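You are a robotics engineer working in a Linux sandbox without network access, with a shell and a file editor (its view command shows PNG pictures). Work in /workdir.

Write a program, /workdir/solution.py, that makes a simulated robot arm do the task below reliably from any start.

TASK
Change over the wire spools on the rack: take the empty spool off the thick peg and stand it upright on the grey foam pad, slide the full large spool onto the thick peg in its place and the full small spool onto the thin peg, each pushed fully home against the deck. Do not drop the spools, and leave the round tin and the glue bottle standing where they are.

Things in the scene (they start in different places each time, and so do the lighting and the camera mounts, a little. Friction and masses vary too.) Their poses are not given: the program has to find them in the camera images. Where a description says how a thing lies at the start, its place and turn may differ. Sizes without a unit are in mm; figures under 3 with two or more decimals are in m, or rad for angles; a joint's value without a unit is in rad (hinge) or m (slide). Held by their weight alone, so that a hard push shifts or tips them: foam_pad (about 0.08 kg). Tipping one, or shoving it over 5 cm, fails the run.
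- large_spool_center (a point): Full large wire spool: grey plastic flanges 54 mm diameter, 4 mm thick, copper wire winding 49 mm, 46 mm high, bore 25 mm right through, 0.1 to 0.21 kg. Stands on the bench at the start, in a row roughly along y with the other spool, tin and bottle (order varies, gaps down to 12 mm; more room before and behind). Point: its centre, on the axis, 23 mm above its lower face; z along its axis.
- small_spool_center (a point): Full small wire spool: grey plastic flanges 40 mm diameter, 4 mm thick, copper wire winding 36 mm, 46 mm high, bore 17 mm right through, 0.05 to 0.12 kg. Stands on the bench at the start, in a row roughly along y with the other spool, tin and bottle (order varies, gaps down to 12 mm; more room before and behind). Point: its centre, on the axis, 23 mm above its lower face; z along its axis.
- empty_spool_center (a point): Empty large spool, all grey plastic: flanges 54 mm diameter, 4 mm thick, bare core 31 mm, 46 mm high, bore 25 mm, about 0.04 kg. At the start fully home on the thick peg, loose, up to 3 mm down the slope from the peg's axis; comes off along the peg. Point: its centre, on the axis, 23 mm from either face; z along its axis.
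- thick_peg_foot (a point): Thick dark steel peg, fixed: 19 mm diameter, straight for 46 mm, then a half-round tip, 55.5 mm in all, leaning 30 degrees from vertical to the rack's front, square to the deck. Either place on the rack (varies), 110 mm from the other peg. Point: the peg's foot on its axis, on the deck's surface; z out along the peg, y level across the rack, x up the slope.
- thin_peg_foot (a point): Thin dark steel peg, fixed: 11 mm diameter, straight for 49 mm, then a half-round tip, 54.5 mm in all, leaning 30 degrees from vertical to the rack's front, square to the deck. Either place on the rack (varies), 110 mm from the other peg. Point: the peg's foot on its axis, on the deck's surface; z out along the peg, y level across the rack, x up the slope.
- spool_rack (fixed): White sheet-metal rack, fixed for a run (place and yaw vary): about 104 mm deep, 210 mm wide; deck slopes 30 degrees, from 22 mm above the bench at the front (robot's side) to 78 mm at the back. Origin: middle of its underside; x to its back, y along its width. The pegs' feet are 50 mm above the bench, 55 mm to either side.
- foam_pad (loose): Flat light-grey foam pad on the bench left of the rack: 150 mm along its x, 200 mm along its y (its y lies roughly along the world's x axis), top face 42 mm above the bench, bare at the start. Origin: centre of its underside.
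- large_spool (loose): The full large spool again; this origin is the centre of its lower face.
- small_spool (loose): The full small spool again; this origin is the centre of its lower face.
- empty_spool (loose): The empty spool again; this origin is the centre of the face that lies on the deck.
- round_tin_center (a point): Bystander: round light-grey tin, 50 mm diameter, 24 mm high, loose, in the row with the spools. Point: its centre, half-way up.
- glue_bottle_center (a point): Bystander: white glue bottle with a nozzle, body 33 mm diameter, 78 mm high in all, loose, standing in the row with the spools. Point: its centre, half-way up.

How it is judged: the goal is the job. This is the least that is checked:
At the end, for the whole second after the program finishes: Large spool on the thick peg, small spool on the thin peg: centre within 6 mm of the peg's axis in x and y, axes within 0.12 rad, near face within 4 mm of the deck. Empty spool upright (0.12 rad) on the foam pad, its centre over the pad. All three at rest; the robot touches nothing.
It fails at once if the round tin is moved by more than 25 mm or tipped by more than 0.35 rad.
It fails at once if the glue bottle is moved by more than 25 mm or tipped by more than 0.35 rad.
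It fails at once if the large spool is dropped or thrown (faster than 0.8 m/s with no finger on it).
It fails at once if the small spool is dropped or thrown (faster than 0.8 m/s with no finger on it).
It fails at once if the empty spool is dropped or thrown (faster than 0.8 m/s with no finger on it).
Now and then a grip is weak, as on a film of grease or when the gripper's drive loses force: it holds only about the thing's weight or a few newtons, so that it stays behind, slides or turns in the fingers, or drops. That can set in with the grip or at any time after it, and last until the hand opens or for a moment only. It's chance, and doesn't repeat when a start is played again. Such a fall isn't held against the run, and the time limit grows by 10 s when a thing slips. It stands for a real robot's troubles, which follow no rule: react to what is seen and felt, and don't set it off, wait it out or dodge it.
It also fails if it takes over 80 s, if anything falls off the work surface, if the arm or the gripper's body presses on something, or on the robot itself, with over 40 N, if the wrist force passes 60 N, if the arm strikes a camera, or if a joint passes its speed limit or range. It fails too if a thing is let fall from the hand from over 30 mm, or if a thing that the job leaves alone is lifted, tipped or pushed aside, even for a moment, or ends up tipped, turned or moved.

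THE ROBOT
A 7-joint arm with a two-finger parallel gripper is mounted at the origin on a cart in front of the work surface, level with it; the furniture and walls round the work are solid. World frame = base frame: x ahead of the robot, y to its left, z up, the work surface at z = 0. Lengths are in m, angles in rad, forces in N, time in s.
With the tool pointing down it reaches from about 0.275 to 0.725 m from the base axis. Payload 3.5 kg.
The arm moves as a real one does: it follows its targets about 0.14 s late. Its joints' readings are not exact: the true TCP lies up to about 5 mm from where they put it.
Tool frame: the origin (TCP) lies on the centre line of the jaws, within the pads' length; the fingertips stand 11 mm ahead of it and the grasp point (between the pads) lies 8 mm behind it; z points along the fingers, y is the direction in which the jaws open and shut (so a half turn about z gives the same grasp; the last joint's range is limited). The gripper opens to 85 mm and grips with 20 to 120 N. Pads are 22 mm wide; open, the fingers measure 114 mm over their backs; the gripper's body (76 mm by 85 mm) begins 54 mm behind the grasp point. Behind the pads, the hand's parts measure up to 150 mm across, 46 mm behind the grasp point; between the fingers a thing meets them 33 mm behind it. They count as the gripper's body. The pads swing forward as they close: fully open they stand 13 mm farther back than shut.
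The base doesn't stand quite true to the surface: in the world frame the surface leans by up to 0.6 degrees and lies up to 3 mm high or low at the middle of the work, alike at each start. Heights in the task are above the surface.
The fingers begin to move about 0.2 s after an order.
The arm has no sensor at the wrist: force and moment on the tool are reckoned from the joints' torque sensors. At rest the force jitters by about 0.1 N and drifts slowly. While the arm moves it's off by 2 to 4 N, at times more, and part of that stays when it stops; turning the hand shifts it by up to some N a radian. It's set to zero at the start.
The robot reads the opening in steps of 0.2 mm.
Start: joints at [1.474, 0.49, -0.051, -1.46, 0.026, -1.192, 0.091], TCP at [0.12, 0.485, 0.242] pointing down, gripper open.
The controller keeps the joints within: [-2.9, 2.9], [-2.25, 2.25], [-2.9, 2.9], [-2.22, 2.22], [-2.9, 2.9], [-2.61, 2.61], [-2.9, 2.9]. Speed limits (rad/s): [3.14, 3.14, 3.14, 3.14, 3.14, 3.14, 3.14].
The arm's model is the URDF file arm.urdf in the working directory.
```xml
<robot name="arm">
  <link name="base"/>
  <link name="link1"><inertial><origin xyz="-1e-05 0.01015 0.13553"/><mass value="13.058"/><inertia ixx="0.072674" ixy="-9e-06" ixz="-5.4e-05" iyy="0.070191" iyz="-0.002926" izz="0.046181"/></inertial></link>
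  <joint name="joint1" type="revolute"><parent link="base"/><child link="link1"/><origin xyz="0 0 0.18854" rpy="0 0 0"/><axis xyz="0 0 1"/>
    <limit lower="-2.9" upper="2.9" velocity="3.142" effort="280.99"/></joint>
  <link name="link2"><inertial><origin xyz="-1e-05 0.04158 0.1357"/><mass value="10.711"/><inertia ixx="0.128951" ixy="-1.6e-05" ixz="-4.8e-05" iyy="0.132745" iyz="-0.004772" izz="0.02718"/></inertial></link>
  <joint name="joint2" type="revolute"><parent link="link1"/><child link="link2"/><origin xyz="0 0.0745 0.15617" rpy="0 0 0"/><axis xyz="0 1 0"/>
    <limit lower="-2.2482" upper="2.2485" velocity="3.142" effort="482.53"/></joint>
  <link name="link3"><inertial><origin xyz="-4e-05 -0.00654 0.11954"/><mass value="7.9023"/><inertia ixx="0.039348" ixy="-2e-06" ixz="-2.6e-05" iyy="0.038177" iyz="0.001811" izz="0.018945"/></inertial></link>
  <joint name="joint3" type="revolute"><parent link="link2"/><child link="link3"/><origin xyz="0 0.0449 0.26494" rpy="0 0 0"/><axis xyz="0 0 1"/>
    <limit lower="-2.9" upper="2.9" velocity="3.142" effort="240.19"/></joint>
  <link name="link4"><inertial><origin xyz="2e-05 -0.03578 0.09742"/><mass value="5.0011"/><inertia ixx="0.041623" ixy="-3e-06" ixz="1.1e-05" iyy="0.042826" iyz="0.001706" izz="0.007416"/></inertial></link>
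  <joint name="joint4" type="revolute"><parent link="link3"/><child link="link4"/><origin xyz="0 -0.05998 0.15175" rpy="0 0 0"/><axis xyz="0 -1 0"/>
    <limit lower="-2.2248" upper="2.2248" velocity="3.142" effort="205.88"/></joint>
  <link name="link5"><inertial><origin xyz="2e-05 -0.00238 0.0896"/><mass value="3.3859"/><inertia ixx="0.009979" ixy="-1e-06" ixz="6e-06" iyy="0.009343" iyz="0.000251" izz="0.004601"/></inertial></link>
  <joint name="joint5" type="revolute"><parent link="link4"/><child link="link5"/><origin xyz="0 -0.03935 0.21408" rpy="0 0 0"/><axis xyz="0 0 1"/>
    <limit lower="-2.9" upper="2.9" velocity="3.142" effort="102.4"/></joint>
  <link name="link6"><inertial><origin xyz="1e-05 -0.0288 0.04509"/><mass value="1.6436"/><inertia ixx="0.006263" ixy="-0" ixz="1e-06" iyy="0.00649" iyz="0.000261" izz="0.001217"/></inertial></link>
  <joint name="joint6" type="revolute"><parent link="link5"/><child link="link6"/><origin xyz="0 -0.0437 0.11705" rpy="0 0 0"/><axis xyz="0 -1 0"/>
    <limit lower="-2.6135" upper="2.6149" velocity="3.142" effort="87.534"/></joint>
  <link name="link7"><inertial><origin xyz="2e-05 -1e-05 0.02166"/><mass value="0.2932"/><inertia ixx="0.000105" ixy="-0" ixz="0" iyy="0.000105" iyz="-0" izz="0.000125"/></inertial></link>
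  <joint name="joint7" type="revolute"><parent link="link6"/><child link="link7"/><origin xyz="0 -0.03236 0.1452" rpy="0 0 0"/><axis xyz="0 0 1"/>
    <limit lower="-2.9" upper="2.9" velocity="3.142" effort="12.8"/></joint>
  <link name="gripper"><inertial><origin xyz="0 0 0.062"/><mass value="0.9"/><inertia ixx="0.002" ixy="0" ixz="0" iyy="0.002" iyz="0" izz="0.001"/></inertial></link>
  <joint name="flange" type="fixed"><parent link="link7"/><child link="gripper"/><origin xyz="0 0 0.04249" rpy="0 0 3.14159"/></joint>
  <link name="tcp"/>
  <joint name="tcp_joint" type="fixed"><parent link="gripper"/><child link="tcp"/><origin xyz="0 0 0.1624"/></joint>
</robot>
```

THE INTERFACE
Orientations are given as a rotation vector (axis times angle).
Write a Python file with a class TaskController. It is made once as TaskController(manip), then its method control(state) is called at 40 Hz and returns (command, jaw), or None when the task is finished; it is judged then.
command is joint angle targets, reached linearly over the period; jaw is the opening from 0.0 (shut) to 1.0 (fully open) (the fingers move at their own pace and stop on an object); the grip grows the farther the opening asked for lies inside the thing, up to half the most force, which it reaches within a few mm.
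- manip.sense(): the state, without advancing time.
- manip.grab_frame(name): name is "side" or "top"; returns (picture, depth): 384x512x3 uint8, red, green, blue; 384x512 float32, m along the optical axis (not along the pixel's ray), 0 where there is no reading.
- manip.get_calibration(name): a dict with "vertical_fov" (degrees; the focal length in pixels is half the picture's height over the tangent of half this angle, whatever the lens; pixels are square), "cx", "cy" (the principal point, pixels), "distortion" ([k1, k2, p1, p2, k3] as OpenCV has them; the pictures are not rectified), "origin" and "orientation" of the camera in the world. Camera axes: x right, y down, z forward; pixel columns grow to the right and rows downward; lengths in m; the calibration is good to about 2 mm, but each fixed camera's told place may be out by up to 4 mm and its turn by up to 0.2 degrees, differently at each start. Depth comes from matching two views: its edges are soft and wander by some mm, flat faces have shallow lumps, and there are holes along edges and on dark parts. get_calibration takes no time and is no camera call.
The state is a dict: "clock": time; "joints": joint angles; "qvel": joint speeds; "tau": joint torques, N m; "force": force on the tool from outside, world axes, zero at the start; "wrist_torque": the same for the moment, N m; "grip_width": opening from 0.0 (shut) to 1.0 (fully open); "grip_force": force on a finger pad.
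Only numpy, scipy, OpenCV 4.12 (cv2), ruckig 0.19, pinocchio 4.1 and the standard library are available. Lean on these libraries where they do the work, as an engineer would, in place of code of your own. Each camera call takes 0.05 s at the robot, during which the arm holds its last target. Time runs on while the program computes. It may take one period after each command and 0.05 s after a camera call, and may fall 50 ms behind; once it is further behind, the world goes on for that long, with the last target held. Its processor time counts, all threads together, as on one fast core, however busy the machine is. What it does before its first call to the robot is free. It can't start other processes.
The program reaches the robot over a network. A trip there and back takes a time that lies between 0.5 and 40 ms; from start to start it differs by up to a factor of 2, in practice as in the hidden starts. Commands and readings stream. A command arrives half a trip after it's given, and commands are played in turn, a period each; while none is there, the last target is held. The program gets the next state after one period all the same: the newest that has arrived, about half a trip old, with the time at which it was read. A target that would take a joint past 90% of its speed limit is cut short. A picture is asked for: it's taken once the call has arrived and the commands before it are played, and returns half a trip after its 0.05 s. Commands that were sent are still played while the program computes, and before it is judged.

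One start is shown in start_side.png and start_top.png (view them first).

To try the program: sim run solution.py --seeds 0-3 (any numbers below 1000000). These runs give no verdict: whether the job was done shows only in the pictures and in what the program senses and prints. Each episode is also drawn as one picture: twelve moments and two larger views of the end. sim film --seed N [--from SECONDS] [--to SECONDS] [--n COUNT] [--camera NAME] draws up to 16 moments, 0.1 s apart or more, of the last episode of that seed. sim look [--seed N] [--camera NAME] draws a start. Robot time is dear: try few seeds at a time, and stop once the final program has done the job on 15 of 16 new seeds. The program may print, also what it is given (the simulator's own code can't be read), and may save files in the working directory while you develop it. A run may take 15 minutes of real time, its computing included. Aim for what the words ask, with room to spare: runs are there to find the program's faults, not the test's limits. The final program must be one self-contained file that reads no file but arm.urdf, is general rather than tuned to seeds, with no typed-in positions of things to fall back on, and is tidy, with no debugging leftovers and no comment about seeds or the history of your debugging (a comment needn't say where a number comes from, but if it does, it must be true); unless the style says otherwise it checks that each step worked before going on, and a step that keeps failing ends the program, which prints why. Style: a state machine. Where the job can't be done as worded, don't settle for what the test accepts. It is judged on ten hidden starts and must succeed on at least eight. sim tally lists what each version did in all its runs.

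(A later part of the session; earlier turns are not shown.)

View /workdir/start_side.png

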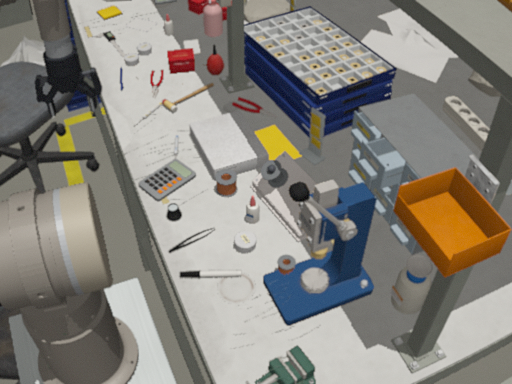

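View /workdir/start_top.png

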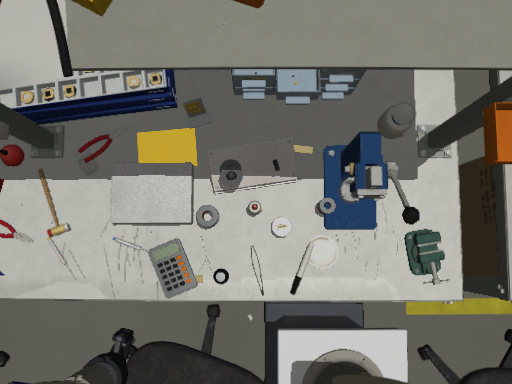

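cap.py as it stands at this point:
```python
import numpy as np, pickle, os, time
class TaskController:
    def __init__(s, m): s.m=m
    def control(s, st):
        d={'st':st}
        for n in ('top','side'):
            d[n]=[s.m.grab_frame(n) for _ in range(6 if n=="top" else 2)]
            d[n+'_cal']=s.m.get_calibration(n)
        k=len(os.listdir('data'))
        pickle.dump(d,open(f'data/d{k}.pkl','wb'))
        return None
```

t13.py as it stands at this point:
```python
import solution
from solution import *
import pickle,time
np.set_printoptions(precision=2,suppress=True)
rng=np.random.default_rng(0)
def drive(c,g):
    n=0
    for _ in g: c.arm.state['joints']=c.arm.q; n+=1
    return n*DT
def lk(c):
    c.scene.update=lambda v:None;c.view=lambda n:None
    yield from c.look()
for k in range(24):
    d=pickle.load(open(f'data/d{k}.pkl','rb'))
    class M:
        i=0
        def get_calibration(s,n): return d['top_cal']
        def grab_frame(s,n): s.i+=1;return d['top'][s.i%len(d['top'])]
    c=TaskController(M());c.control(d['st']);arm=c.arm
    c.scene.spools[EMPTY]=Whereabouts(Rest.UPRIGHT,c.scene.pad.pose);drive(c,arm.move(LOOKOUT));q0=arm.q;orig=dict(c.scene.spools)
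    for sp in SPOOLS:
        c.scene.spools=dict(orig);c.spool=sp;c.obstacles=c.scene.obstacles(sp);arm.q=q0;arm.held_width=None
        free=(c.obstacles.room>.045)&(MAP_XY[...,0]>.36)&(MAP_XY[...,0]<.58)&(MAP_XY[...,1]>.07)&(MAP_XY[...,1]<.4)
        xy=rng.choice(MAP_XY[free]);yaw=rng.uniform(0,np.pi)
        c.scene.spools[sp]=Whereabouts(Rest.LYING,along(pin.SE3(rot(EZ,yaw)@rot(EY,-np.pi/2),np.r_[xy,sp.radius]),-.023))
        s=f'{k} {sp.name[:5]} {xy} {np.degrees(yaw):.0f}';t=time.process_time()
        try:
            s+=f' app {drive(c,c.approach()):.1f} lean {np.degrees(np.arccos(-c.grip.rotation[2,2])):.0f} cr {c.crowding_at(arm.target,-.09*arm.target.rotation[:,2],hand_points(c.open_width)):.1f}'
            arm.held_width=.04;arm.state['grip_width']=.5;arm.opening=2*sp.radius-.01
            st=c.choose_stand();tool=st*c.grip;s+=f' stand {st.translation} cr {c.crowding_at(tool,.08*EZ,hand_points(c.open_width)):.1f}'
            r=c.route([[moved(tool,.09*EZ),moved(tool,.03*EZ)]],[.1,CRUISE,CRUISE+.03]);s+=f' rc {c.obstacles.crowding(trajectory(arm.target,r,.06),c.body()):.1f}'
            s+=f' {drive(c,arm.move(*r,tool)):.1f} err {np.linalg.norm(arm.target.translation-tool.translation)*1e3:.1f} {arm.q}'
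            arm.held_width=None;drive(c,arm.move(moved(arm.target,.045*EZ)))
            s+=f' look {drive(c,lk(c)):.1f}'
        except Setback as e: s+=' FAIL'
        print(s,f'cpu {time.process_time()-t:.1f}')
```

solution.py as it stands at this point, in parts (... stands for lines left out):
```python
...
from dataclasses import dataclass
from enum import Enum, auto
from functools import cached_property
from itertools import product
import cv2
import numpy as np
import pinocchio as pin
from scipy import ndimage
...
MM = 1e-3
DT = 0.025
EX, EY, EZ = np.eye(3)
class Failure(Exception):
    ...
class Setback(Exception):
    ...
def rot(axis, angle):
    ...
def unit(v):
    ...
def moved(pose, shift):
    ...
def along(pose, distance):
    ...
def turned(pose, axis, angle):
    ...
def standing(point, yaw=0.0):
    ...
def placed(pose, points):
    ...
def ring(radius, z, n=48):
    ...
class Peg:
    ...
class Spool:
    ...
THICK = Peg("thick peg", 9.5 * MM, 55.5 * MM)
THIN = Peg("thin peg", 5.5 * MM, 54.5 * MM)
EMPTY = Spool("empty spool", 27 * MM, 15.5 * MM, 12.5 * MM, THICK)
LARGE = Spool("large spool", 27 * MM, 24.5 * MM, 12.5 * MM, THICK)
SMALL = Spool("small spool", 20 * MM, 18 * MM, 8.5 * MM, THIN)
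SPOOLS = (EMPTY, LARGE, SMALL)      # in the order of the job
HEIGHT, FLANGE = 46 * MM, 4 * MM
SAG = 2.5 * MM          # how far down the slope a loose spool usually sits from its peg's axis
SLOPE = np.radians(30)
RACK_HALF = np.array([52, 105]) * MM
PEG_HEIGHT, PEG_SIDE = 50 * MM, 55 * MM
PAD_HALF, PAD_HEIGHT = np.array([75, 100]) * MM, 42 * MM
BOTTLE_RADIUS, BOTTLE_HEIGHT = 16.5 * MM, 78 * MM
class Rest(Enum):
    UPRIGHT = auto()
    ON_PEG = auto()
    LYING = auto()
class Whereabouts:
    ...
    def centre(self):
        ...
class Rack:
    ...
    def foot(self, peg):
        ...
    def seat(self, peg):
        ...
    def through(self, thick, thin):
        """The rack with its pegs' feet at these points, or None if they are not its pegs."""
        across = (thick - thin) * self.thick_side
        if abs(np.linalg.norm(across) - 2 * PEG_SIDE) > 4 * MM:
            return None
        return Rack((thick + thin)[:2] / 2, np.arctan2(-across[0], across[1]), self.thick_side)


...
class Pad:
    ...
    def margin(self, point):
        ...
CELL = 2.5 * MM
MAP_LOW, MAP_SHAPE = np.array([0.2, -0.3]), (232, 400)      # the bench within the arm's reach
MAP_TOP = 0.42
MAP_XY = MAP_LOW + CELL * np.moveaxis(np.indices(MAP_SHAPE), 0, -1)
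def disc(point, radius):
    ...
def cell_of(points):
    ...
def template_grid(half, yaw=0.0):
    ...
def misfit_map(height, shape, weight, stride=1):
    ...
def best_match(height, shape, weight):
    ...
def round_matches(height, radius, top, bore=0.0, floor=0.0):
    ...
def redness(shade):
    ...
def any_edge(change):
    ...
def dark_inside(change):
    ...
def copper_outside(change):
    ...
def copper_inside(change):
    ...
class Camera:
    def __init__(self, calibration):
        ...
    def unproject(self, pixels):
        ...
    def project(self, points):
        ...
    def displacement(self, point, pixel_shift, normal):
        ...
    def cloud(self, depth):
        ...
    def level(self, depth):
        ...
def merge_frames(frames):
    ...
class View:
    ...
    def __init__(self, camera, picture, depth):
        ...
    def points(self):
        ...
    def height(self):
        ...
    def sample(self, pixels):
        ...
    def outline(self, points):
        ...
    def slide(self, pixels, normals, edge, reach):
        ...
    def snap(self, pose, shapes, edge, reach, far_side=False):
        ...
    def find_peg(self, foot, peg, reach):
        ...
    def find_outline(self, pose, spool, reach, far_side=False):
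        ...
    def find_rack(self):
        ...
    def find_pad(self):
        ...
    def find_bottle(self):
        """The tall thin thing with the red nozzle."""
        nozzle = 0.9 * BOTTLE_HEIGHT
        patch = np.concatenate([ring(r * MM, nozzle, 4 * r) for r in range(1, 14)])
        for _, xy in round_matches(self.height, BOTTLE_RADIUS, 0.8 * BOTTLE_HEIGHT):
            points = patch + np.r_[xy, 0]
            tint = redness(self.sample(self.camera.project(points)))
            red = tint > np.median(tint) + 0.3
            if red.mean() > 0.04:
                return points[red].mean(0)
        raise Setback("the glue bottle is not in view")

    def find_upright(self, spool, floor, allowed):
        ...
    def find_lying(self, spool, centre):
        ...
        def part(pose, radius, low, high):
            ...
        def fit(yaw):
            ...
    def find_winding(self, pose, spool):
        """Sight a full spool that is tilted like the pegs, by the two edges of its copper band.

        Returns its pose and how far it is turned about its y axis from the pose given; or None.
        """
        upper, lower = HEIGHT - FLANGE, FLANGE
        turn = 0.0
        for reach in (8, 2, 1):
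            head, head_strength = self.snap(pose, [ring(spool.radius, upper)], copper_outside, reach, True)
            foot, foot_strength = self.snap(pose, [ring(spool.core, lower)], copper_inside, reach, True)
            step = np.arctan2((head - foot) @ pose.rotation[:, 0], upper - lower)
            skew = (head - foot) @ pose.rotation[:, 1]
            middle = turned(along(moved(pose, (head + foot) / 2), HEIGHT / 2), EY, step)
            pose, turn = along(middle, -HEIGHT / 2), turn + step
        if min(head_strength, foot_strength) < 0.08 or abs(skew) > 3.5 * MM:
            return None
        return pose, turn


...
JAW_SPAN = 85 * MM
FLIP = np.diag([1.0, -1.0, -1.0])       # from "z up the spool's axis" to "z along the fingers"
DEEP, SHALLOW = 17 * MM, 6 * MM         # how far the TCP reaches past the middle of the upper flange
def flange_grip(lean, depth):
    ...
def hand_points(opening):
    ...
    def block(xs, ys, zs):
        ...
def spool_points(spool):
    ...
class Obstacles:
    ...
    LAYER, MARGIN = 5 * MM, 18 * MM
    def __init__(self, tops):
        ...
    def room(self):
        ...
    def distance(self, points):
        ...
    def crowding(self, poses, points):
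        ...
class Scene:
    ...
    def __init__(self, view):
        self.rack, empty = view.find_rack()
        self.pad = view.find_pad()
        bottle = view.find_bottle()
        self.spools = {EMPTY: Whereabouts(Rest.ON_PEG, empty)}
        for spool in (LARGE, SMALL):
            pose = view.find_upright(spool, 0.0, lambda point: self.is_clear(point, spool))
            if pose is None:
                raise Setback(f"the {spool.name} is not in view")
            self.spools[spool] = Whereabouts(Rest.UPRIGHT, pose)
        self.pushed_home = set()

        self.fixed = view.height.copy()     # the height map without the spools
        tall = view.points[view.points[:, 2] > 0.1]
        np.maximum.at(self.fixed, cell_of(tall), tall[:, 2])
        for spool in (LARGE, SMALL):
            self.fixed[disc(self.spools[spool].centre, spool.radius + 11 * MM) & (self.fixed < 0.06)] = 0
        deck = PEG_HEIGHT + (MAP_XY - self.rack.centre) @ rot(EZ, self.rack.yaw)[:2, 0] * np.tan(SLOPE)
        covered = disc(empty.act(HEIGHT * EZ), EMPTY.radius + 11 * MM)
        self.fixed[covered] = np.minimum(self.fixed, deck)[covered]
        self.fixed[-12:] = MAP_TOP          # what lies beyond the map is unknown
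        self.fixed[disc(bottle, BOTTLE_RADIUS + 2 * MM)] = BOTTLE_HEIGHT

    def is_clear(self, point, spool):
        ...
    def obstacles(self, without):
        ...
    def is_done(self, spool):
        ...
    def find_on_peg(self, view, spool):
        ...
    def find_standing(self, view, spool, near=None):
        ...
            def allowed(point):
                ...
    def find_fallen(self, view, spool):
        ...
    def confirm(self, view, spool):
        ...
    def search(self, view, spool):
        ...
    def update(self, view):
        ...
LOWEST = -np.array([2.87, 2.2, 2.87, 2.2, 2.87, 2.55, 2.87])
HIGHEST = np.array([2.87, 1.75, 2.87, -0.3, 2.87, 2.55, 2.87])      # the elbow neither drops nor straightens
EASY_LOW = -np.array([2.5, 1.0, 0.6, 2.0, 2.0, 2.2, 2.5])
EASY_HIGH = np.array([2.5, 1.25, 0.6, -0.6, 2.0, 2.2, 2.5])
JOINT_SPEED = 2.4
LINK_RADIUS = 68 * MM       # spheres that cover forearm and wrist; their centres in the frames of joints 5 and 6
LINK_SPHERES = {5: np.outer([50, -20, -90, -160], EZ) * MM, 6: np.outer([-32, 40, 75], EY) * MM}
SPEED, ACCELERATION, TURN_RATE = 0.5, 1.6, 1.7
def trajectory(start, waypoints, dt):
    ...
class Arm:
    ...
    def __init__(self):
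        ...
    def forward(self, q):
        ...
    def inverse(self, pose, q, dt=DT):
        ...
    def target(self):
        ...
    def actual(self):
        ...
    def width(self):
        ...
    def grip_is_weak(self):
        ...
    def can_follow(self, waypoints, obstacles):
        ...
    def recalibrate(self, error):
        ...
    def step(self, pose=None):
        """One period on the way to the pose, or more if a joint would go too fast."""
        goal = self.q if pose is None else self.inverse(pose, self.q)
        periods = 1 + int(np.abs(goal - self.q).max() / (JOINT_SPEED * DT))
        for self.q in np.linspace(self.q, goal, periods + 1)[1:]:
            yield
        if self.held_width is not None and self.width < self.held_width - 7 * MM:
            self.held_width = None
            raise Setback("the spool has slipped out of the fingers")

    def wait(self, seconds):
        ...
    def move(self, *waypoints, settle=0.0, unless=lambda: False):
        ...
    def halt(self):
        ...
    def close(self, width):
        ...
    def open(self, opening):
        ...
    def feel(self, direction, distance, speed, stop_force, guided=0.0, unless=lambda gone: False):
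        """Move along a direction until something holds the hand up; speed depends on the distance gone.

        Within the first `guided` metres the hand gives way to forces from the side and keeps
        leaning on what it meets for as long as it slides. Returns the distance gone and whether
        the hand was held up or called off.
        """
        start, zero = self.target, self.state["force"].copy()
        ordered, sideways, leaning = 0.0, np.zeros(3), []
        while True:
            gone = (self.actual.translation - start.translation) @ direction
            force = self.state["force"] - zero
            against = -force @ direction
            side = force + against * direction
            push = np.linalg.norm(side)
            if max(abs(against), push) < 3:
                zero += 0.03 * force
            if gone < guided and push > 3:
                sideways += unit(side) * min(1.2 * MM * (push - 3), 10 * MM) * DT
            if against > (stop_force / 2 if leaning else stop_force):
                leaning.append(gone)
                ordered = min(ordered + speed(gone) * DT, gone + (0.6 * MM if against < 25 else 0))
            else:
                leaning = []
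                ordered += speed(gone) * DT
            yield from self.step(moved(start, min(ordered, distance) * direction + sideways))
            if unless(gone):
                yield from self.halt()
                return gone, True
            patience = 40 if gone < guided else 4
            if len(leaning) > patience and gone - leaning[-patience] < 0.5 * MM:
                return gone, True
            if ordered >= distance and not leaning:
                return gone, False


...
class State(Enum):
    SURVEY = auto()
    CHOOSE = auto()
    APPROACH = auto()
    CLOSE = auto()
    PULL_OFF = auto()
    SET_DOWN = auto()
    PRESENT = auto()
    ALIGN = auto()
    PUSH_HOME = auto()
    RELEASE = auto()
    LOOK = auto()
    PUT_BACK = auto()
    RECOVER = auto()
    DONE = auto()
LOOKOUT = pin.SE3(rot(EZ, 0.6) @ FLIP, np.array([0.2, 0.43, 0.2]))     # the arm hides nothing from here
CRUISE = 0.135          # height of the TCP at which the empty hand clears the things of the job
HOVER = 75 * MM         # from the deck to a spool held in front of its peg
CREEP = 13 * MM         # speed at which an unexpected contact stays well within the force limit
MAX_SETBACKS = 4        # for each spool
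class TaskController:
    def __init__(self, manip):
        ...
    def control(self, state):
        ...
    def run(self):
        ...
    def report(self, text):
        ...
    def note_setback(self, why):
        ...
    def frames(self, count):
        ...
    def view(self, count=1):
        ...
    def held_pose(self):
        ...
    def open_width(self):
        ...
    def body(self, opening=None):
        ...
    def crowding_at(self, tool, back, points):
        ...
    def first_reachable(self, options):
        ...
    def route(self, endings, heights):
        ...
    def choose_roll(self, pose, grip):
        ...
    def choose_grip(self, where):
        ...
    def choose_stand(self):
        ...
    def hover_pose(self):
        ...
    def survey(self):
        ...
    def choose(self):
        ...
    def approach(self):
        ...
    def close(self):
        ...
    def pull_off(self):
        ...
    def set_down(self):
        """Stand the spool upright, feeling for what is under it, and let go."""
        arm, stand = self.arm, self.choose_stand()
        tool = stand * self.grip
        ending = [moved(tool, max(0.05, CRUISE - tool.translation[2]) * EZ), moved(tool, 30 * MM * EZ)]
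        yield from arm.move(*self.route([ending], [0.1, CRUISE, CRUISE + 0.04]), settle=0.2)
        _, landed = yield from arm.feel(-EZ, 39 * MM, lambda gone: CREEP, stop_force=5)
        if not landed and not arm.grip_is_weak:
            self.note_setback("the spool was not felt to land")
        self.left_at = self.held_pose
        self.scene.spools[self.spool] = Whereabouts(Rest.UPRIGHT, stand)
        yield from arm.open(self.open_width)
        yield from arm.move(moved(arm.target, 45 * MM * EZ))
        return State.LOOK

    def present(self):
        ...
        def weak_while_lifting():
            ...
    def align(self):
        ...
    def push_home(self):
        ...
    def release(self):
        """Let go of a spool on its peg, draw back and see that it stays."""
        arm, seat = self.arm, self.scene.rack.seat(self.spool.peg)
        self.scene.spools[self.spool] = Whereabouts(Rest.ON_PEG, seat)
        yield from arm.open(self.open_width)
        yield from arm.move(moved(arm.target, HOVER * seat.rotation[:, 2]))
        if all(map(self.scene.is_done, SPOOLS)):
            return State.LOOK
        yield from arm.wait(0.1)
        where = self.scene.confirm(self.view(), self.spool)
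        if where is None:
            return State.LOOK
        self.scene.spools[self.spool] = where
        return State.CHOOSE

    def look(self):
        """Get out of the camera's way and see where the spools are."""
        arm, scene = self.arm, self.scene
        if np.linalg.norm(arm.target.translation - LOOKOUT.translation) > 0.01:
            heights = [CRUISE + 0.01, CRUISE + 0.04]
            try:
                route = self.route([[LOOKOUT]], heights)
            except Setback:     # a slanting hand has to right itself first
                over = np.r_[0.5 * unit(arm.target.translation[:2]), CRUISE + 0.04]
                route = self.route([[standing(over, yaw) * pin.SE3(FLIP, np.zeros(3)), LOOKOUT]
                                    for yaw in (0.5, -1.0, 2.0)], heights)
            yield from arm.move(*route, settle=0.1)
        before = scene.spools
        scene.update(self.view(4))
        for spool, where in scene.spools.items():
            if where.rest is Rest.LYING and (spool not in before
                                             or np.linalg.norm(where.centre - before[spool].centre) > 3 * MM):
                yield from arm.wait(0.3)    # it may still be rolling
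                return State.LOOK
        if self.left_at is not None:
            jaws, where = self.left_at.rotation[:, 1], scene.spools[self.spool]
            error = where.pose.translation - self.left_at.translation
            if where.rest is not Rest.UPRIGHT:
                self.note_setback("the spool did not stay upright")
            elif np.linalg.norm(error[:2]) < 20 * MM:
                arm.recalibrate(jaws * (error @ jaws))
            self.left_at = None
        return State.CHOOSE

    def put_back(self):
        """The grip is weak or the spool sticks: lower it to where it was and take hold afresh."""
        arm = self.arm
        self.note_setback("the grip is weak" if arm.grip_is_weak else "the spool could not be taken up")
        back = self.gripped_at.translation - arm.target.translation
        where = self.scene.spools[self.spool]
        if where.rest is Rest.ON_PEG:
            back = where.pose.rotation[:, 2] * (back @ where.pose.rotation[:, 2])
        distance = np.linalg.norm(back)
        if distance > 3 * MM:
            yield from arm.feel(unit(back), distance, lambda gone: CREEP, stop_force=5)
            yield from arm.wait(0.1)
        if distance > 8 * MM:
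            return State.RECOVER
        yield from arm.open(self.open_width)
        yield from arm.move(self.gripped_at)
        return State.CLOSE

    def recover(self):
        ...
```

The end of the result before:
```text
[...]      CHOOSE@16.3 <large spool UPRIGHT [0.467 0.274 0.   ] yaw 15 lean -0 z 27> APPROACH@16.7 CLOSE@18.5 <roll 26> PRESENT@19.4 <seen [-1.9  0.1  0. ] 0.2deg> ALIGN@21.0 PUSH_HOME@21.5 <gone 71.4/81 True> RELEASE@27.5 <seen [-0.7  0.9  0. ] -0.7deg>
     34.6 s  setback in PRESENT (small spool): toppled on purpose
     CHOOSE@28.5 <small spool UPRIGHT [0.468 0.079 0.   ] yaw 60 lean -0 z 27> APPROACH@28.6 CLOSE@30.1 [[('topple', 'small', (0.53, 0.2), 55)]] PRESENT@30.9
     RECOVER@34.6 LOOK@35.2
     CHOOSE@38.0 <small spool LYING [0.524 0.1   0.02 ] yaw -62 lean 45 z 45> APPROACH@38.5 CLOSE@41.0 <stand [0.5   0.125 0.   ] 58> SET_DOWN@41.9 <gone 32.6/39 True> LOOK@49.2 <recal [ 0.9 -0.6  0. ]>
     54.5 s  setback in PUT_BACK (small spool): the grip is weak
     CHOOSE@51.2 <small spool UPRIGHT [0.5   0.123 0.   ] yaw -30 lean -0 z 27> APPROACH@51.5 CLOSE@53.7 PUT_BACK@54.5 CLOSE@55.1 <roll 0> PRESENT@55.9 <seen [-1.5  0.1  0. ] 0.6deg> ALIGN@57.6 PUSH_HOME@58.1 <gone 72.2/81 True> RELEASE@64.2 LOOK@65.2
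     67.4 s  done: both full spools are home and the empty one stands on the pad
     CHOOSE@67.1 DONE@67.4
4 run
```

```bash
cd /workdir; python3 - <<'E'
s=open('solution.py').read()
def rep(a,b):
    global s
    assert s.count(a)==1,(s.count(a),a)
    s=s.replace(a,b)
rep('''        for self.q in np.linspace(self.q, goal, periods + 1)[1:]:
            yield
        if self.held_width is not None and self.width < self.held_width - 7 * MM:
''','''        for q in np.linspace(self.q, goal, periods + 1)[1:]:
            self.q = q
            yield
        if self.held_width and self.width < self.held_width - 8 * MM and self.state["grip_force"] < 3:
''')
rep('''        while True:
            gone =''','''        for _ in range(round(12 / DT)):
            gone =''')
rep('''            if ordered >= distance and not leaning:
                return gone, False
''','''            if ordered >= distance and not leaning:
                return gone, False
        return gone, True
''')
rep('''        if distance > 8 * MM:
            return State.RECOVER
        yield from arm.open(self.open_width)
''','''        yield from arm.open(self.open_width)
        if distance > 8 * MM:
            return State.RECOVER
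''')
rep('''        before = scene.spools
        scene.update(self.view(4))
        for spool, where in scene.spools.items():
            if where.rest is Rest.LYING and (spool not in before
                                             or np.linalg.norm(where.centre - before[spool].centre) > 3 * MM):
                yield from arm.wait(0.3)    # it may still be rolling
                return State.LOOK
''','''        for _ in range(8):
            before = scene.spools
            scene.update(self.view(4))
            if all(spool in before and np.linalg.norm(where.centre - before[spool].centre) < 3 * MM
                   for spool, where in scene.spools.items() if where.rest is Rest.LYING):
                break
            yield from arm.wait(0.3)
        else:
            raise Setback("a fallen spool keeps rolling")
''')
rep('''"""The tall thin thing with the red nozzle."""''','''"""The tall thin thing with the red nozzle, whose tip the depth misses; or None."""''')
rep('''        raise Setback("the glue bottle is not in view")''','''        return None''')
rep('''        bottle = view.find_bottle()
''','')
rep('''        self.fixed[disc(bottle, BOTTLE_RADIUS + 2 * MM)] = BOTTLE_HEIGHT
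''','''        bottle = view.find_bottle()
        if bottle is not None:
            self.fixed[disc(bottle, BOTTLE_RADIUS + 2 * MM)] = BOTTLE_HEIGHT
''')
open('solution.py','w').write(s)
E
cat > cap.py <<'E'
import numpy as np, pickle, zlib
class TaskController:
    def __init__(s, m): s.m=m
    def control(s, st):
        d={'st':st,'top':[s.m.grab_frame('top') for _ in range(6)],'top_cal':s.m.get_calibration('top')}
        i='%04x'%(zlib.crc32(np.array(d['top_cal']['origin']).tobytes())&0xffff);print(i)
        pickle.dump(d,open(f'data/n{i}.pkl','wb'))
E
sim run cap.py --seeds 100-139 > capout.txt; cat > t14.py <<'E'
from solution import *
import pickle,glob,re
np.set_printoptions(precision=3,suppress=True)
seeds={i:s for s,i in re.findall(r'seed (\d+): ran.*?printed:\s+(\w+)',open('capout.txt').read(),re.S)}
def drive(c,g):
    for _ in g: c.arm.state['joints']=c.arm.q
o=[]
for f in sorted(glob.glob('data/n*.pkl'),key=lambda f:seeds[f[6:10]]):
    d=pickle.load(open(f,'rb'))
    class M:
        i=0
        def get_calibration(s,n): return d['top_cal']
        def grab_frame(s,n): s.i+=1;return d['top'][s.i%6]
    c=TaskController(M());s=seeds[f[6:10]]
    if c.control(d['st']) is None: print(s,'FAIL');continue
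    sc=c.scene;arm=c.arm;v=c.view(6);b=v.find_bottle();im=np.mean([x[0] for x in d['top']],0)
    im=cv2.resize((255*(im[...,::-1]/255)**.6).astype(np.uint8),None,fx=1.5,fy=1.5)
    for sp,col in ((EMPTY,(0,255,0)),(LARGE,(0,0,255)),(SMALL,(255,0,0))):
        cv2.polylines(im,[np.int32((c.camera.project(placed(sc.spools[sp].pose,ring(sp.radius,HEIGHT)))+.5)*1.5)],True,col)
    if b is not None: cv2.circle(im,tuple(np.int32((c.camera.project(b)+.5)*1.5)),10,(255,0,255))
    cv2.circle(im,tuple(np.int32((c.camera.project(sc.pad.pose.translation)+.5)*1.5)),3,(0,0,0))
    u=np.int32(c.camera.project(np.array([.51,.25,.04]))*1.5);im=im[u[1]-125:u[1]+125,u[0]-200:u[0]+180].copy();cv2.putText(im,s,(3,15),0,.5,(0,0,255));o.append(im)
    r0=c.route
    def route(*a):
        global s
        r=r0(*a);s+=f' {c.obstacles.crowding(trajectory(arm.target,r,.06),c.body()):.1f}';return r
    c.route=route;arm.state['grip_force']=60
    try:
      for sp in SPOOLS:
        c.spool=sp;c.obstacles=sc.obstacles(sp);s+=' | '+sp.name[0];drive(c,c.approach());arm.held_width=2*sp.radius;arm.opening=2*sp.radius-.01
        if sp is EMPTY:
            drive(c,arm.move(along(arm.target,-HOVER)));st=c.choose_stand();t=st*c.grip;drive(c,arm.move(*c.route([[moved(t,.066*EZ),moved(t,.03*EZ)]],[.1,CRUISE,.175])));sc.spools[sp]=Whereabouts(Rest.UPRIGHT,st);s+=f' m{sc.pad.margin(st.translation)*1e3:.0f}'
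            arm.held_width=None;drive(c,arm.move(LOOKOUT))
        else:
            drive(c,c.present());s+=f' in {c.crowding_at(c.foot*c.grip,HOVER*c.foot.rotation[:,2],hand_points(c.open_width)):.1f}';arm.held_width=None;sc.spools[sp]=Whereabouts(Rest.ON_PEG,sc.rack.seat(sp.peg));drive(c,arm.move(along(c.foot,HOVER)*c.grip))
    except Setback as e: s+=f' FAIL {e}'
    print(s,'' if b is not None else 'NOBOTTLE')
cv2.imwrite('v1.png',np.vstack([np.hstack(o[i:i+5]) for i in range(0,len(o)-4,5)]))
E
python3 t14.py
```

View /workdir/v1.png

```text
100 | e 0.0 0.0 m59 | l 0.0 0.2 in 0.0 | s 0.0 0.0 in 0.0 
101 | e 0.1 0.0 m60 | l 0.0 0.3 in 0.1 | s 0.0 0.1 in 0.0 
102 | e 0.0 0.0 m60 | l 0.0 0.1 in 0.0 | s 0.0 0.0 in 0.0 
103 | e 0.0 0.0 m61 | l 0.0 0.0 in 0.0 | s 0.0 0.0 in 0.0 
  0.0 s  setback in SURVEY: the small spool is not in view
  0.0 s  setback in SURVEY: the small spool is not in view
  0.0 s  setback in SURVEY: the small spool is not in view
  0.0 s  setback in SURVEY: the small spool is not in view
  0.0 s  giving up in SURVEY: the small spool is not in view (after 4 setbacks already)
104 FAIL
105 | e 0.0 0.0 m61 | l 0.0 0.0 in 0.0 | s 0.0 0.0 in 0.0 
106 | e 0.0 0.0 m61 | l 0.0 0.3 in 0.0 | s 0.0 0.0 in 0.0 
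107 | e 0.2 0.0 m61 | l 0.0 0.0 in 0.3 | s 0.1 0.2 in 0.0 
108 | e 17.5 9.5 m58 | l 0.0 9.9 in 16.6 | s 8.8 0.0 in 0.0 
  0.0 s  setback in SURVEY: the small spool is not in view
  0.0 s  setback in SURVEY: the small spool is not in view
  0.0 s  setback in SURVEY: the small spool is not in view
  0.0 s  setback in SURVEY: the small spool is not in view
  0.0 s  giving up in SURVEY: the small spool is not in view (after 4 setbacks already)
109 FAIL
110 | e 0.0 0.0 m61 | l 0.0 0.0 in 0.0 | s 0.0 0.0 in 0.0 
111 | e 0.0 0.0 m59 | l 0.0 0.0 in 0.0 | s 0.0 0.0 in 0.1 
112 | e 0.0 0.0 m61 | l 0.0 0.3 in 0.0 | s 0.2 2.9 in 0.0 
113 | e 0.0 0.0 m59 | l 0.0 0.2 in 0.0 | s 0.0 0.0 in 0.0 
114 | e 0.0 0.0 m61 | l 0.0 0.4 in 0.0 | s 0.0 0.3 in 0.0 
115 | e 0.0 0.0 m61 | l 0.0 0.0 in 0.0 | s 0.0 0.0 in 0.0 
  0.0 s  setback in SURVEY: the large spool is not in view
  0.0 s  setback in SURVEY: the large spool is not in view
  0.0 s  setback in SURVEY: the large spool is not in view
  0.0 s  setback in SURVEY: the large spool is not in view
  0.0 s  giving up in SURVEY: the large spool is not in view (after 4 setbacks already)
116 FAIL
117 | e 0.0 0.0 m60 | l 0.0 2.8 in 0.2 | s 0.1 0.0 in 0.0 
118 | e 0.0 0.0 m58 | l 0.0 0.3 in 0.0 | s 0.0 1.4 in 0.0 
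119 | e 0.0 0.0 m59 | l 0.0 0.4 in 0.0 | s 0.2 68.8 in 0.1 
  0.0 s  setback in SURVEY: the large spool is not in view
  0.0 s  setback in SURVEY: the large spool is not in view
  0.0 s  setback in SURVEY: the large spool is not in view
  0.0 s  setback in SURVEY: the large spool is not in view
  0.0 s  giving up in SURVEY: the large spool is not in view (after 4 setbacks already)
120 FAIL
121 | e 0.2 0.0 m60 | l 0.0 0.0 in 0.2 | s 0.1 0.0 in 0.0 
  0.0 s  setback in SURVEY: the small spool is not in view
  0.0 s  setback in SURVEY: the small spool is not in view
  0.0 s  setback in SURVEY: the small spool is not in view
  0.0 s  setback in SURVEY: the small spool is not in view
  0.0 s  giving up in SURVEY: the small spool is not in view (after 4 setbacks already)
122 FAIL
123 | e 0.0 0.0 m60 | l 0.0 0.0 in 0.0 | s 0.3 69.7 in 0.0 
124 | e 0.0 0.0 m60 | l 0.0 0.0 in 0.0 | s 0.0 0.6 in 0.0 
125 | e 0.0 0.0 m60 | l 0.0 2.0 in 0.0 | s 0.0 0.0 in 0.0 
126 | e 0.0 0.0 m61 | l 0.0 0.3 in 0.0 | s 0.0 0.5 in 0.4 
127 | e 0.0 0.0 m62 | l 0.0 0.3 in 0.0 | s 0.0 0.0 in 0.1 
128 | e 0.0 0.0 m61 | l 0.0 0.0 in 0.0 | s 0.0 0.0 in 0.2 
129 | e 5.7 2.3 m59 | l 0.0 2.0 in 5.2 | s 1.7 0.4 in 0.0 
130 | e 0.0 0.0 m62 | l 0.0 0.0 in 0.0 | s 0.0 0.0 in 0.0 
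131 | e 0.0 0.0 m61 | l 0.0 0.6 in 0.0 | s 0.0 0.0 in 0.0 
132 | e 0.0 0.0 m60 | l 0.0 0.0 in 0.0 | s 0.0 0.0 in 0.0 
133 | e 0.0 0.0 m58 | l 0.0 0.0 in 0.0 | s 0.0 27.2 in 46.5 
134 | e 0.0 0.0 m61 | l 0.0 0.0 in 0.0 | s 0.1 1.9 in 0.0 
135 | e 0.0 0.0 m60 | l 0.0 0.2 in 0.0 | s 0.0 0.2 in 0.2 
136 | e 0.1 0.0 m61 | l 0.0 0.3 in 0.1 | s 0.0 0.0 in 0.0 
137 | e 0.0 0.0 m59 | l 0.0 0.9 in 0.0 | s 0.0 0.0 in 0.2 
138 | e 1.6 0.6 m61 | l 0.0 0.4 in 1.3 | s 0.3 0.0 in 0.0 
139 | e 0.0 0.0 m62 | l 0.0 0.3 in 0.0 | s 0.0 0.0 in 0.0
```

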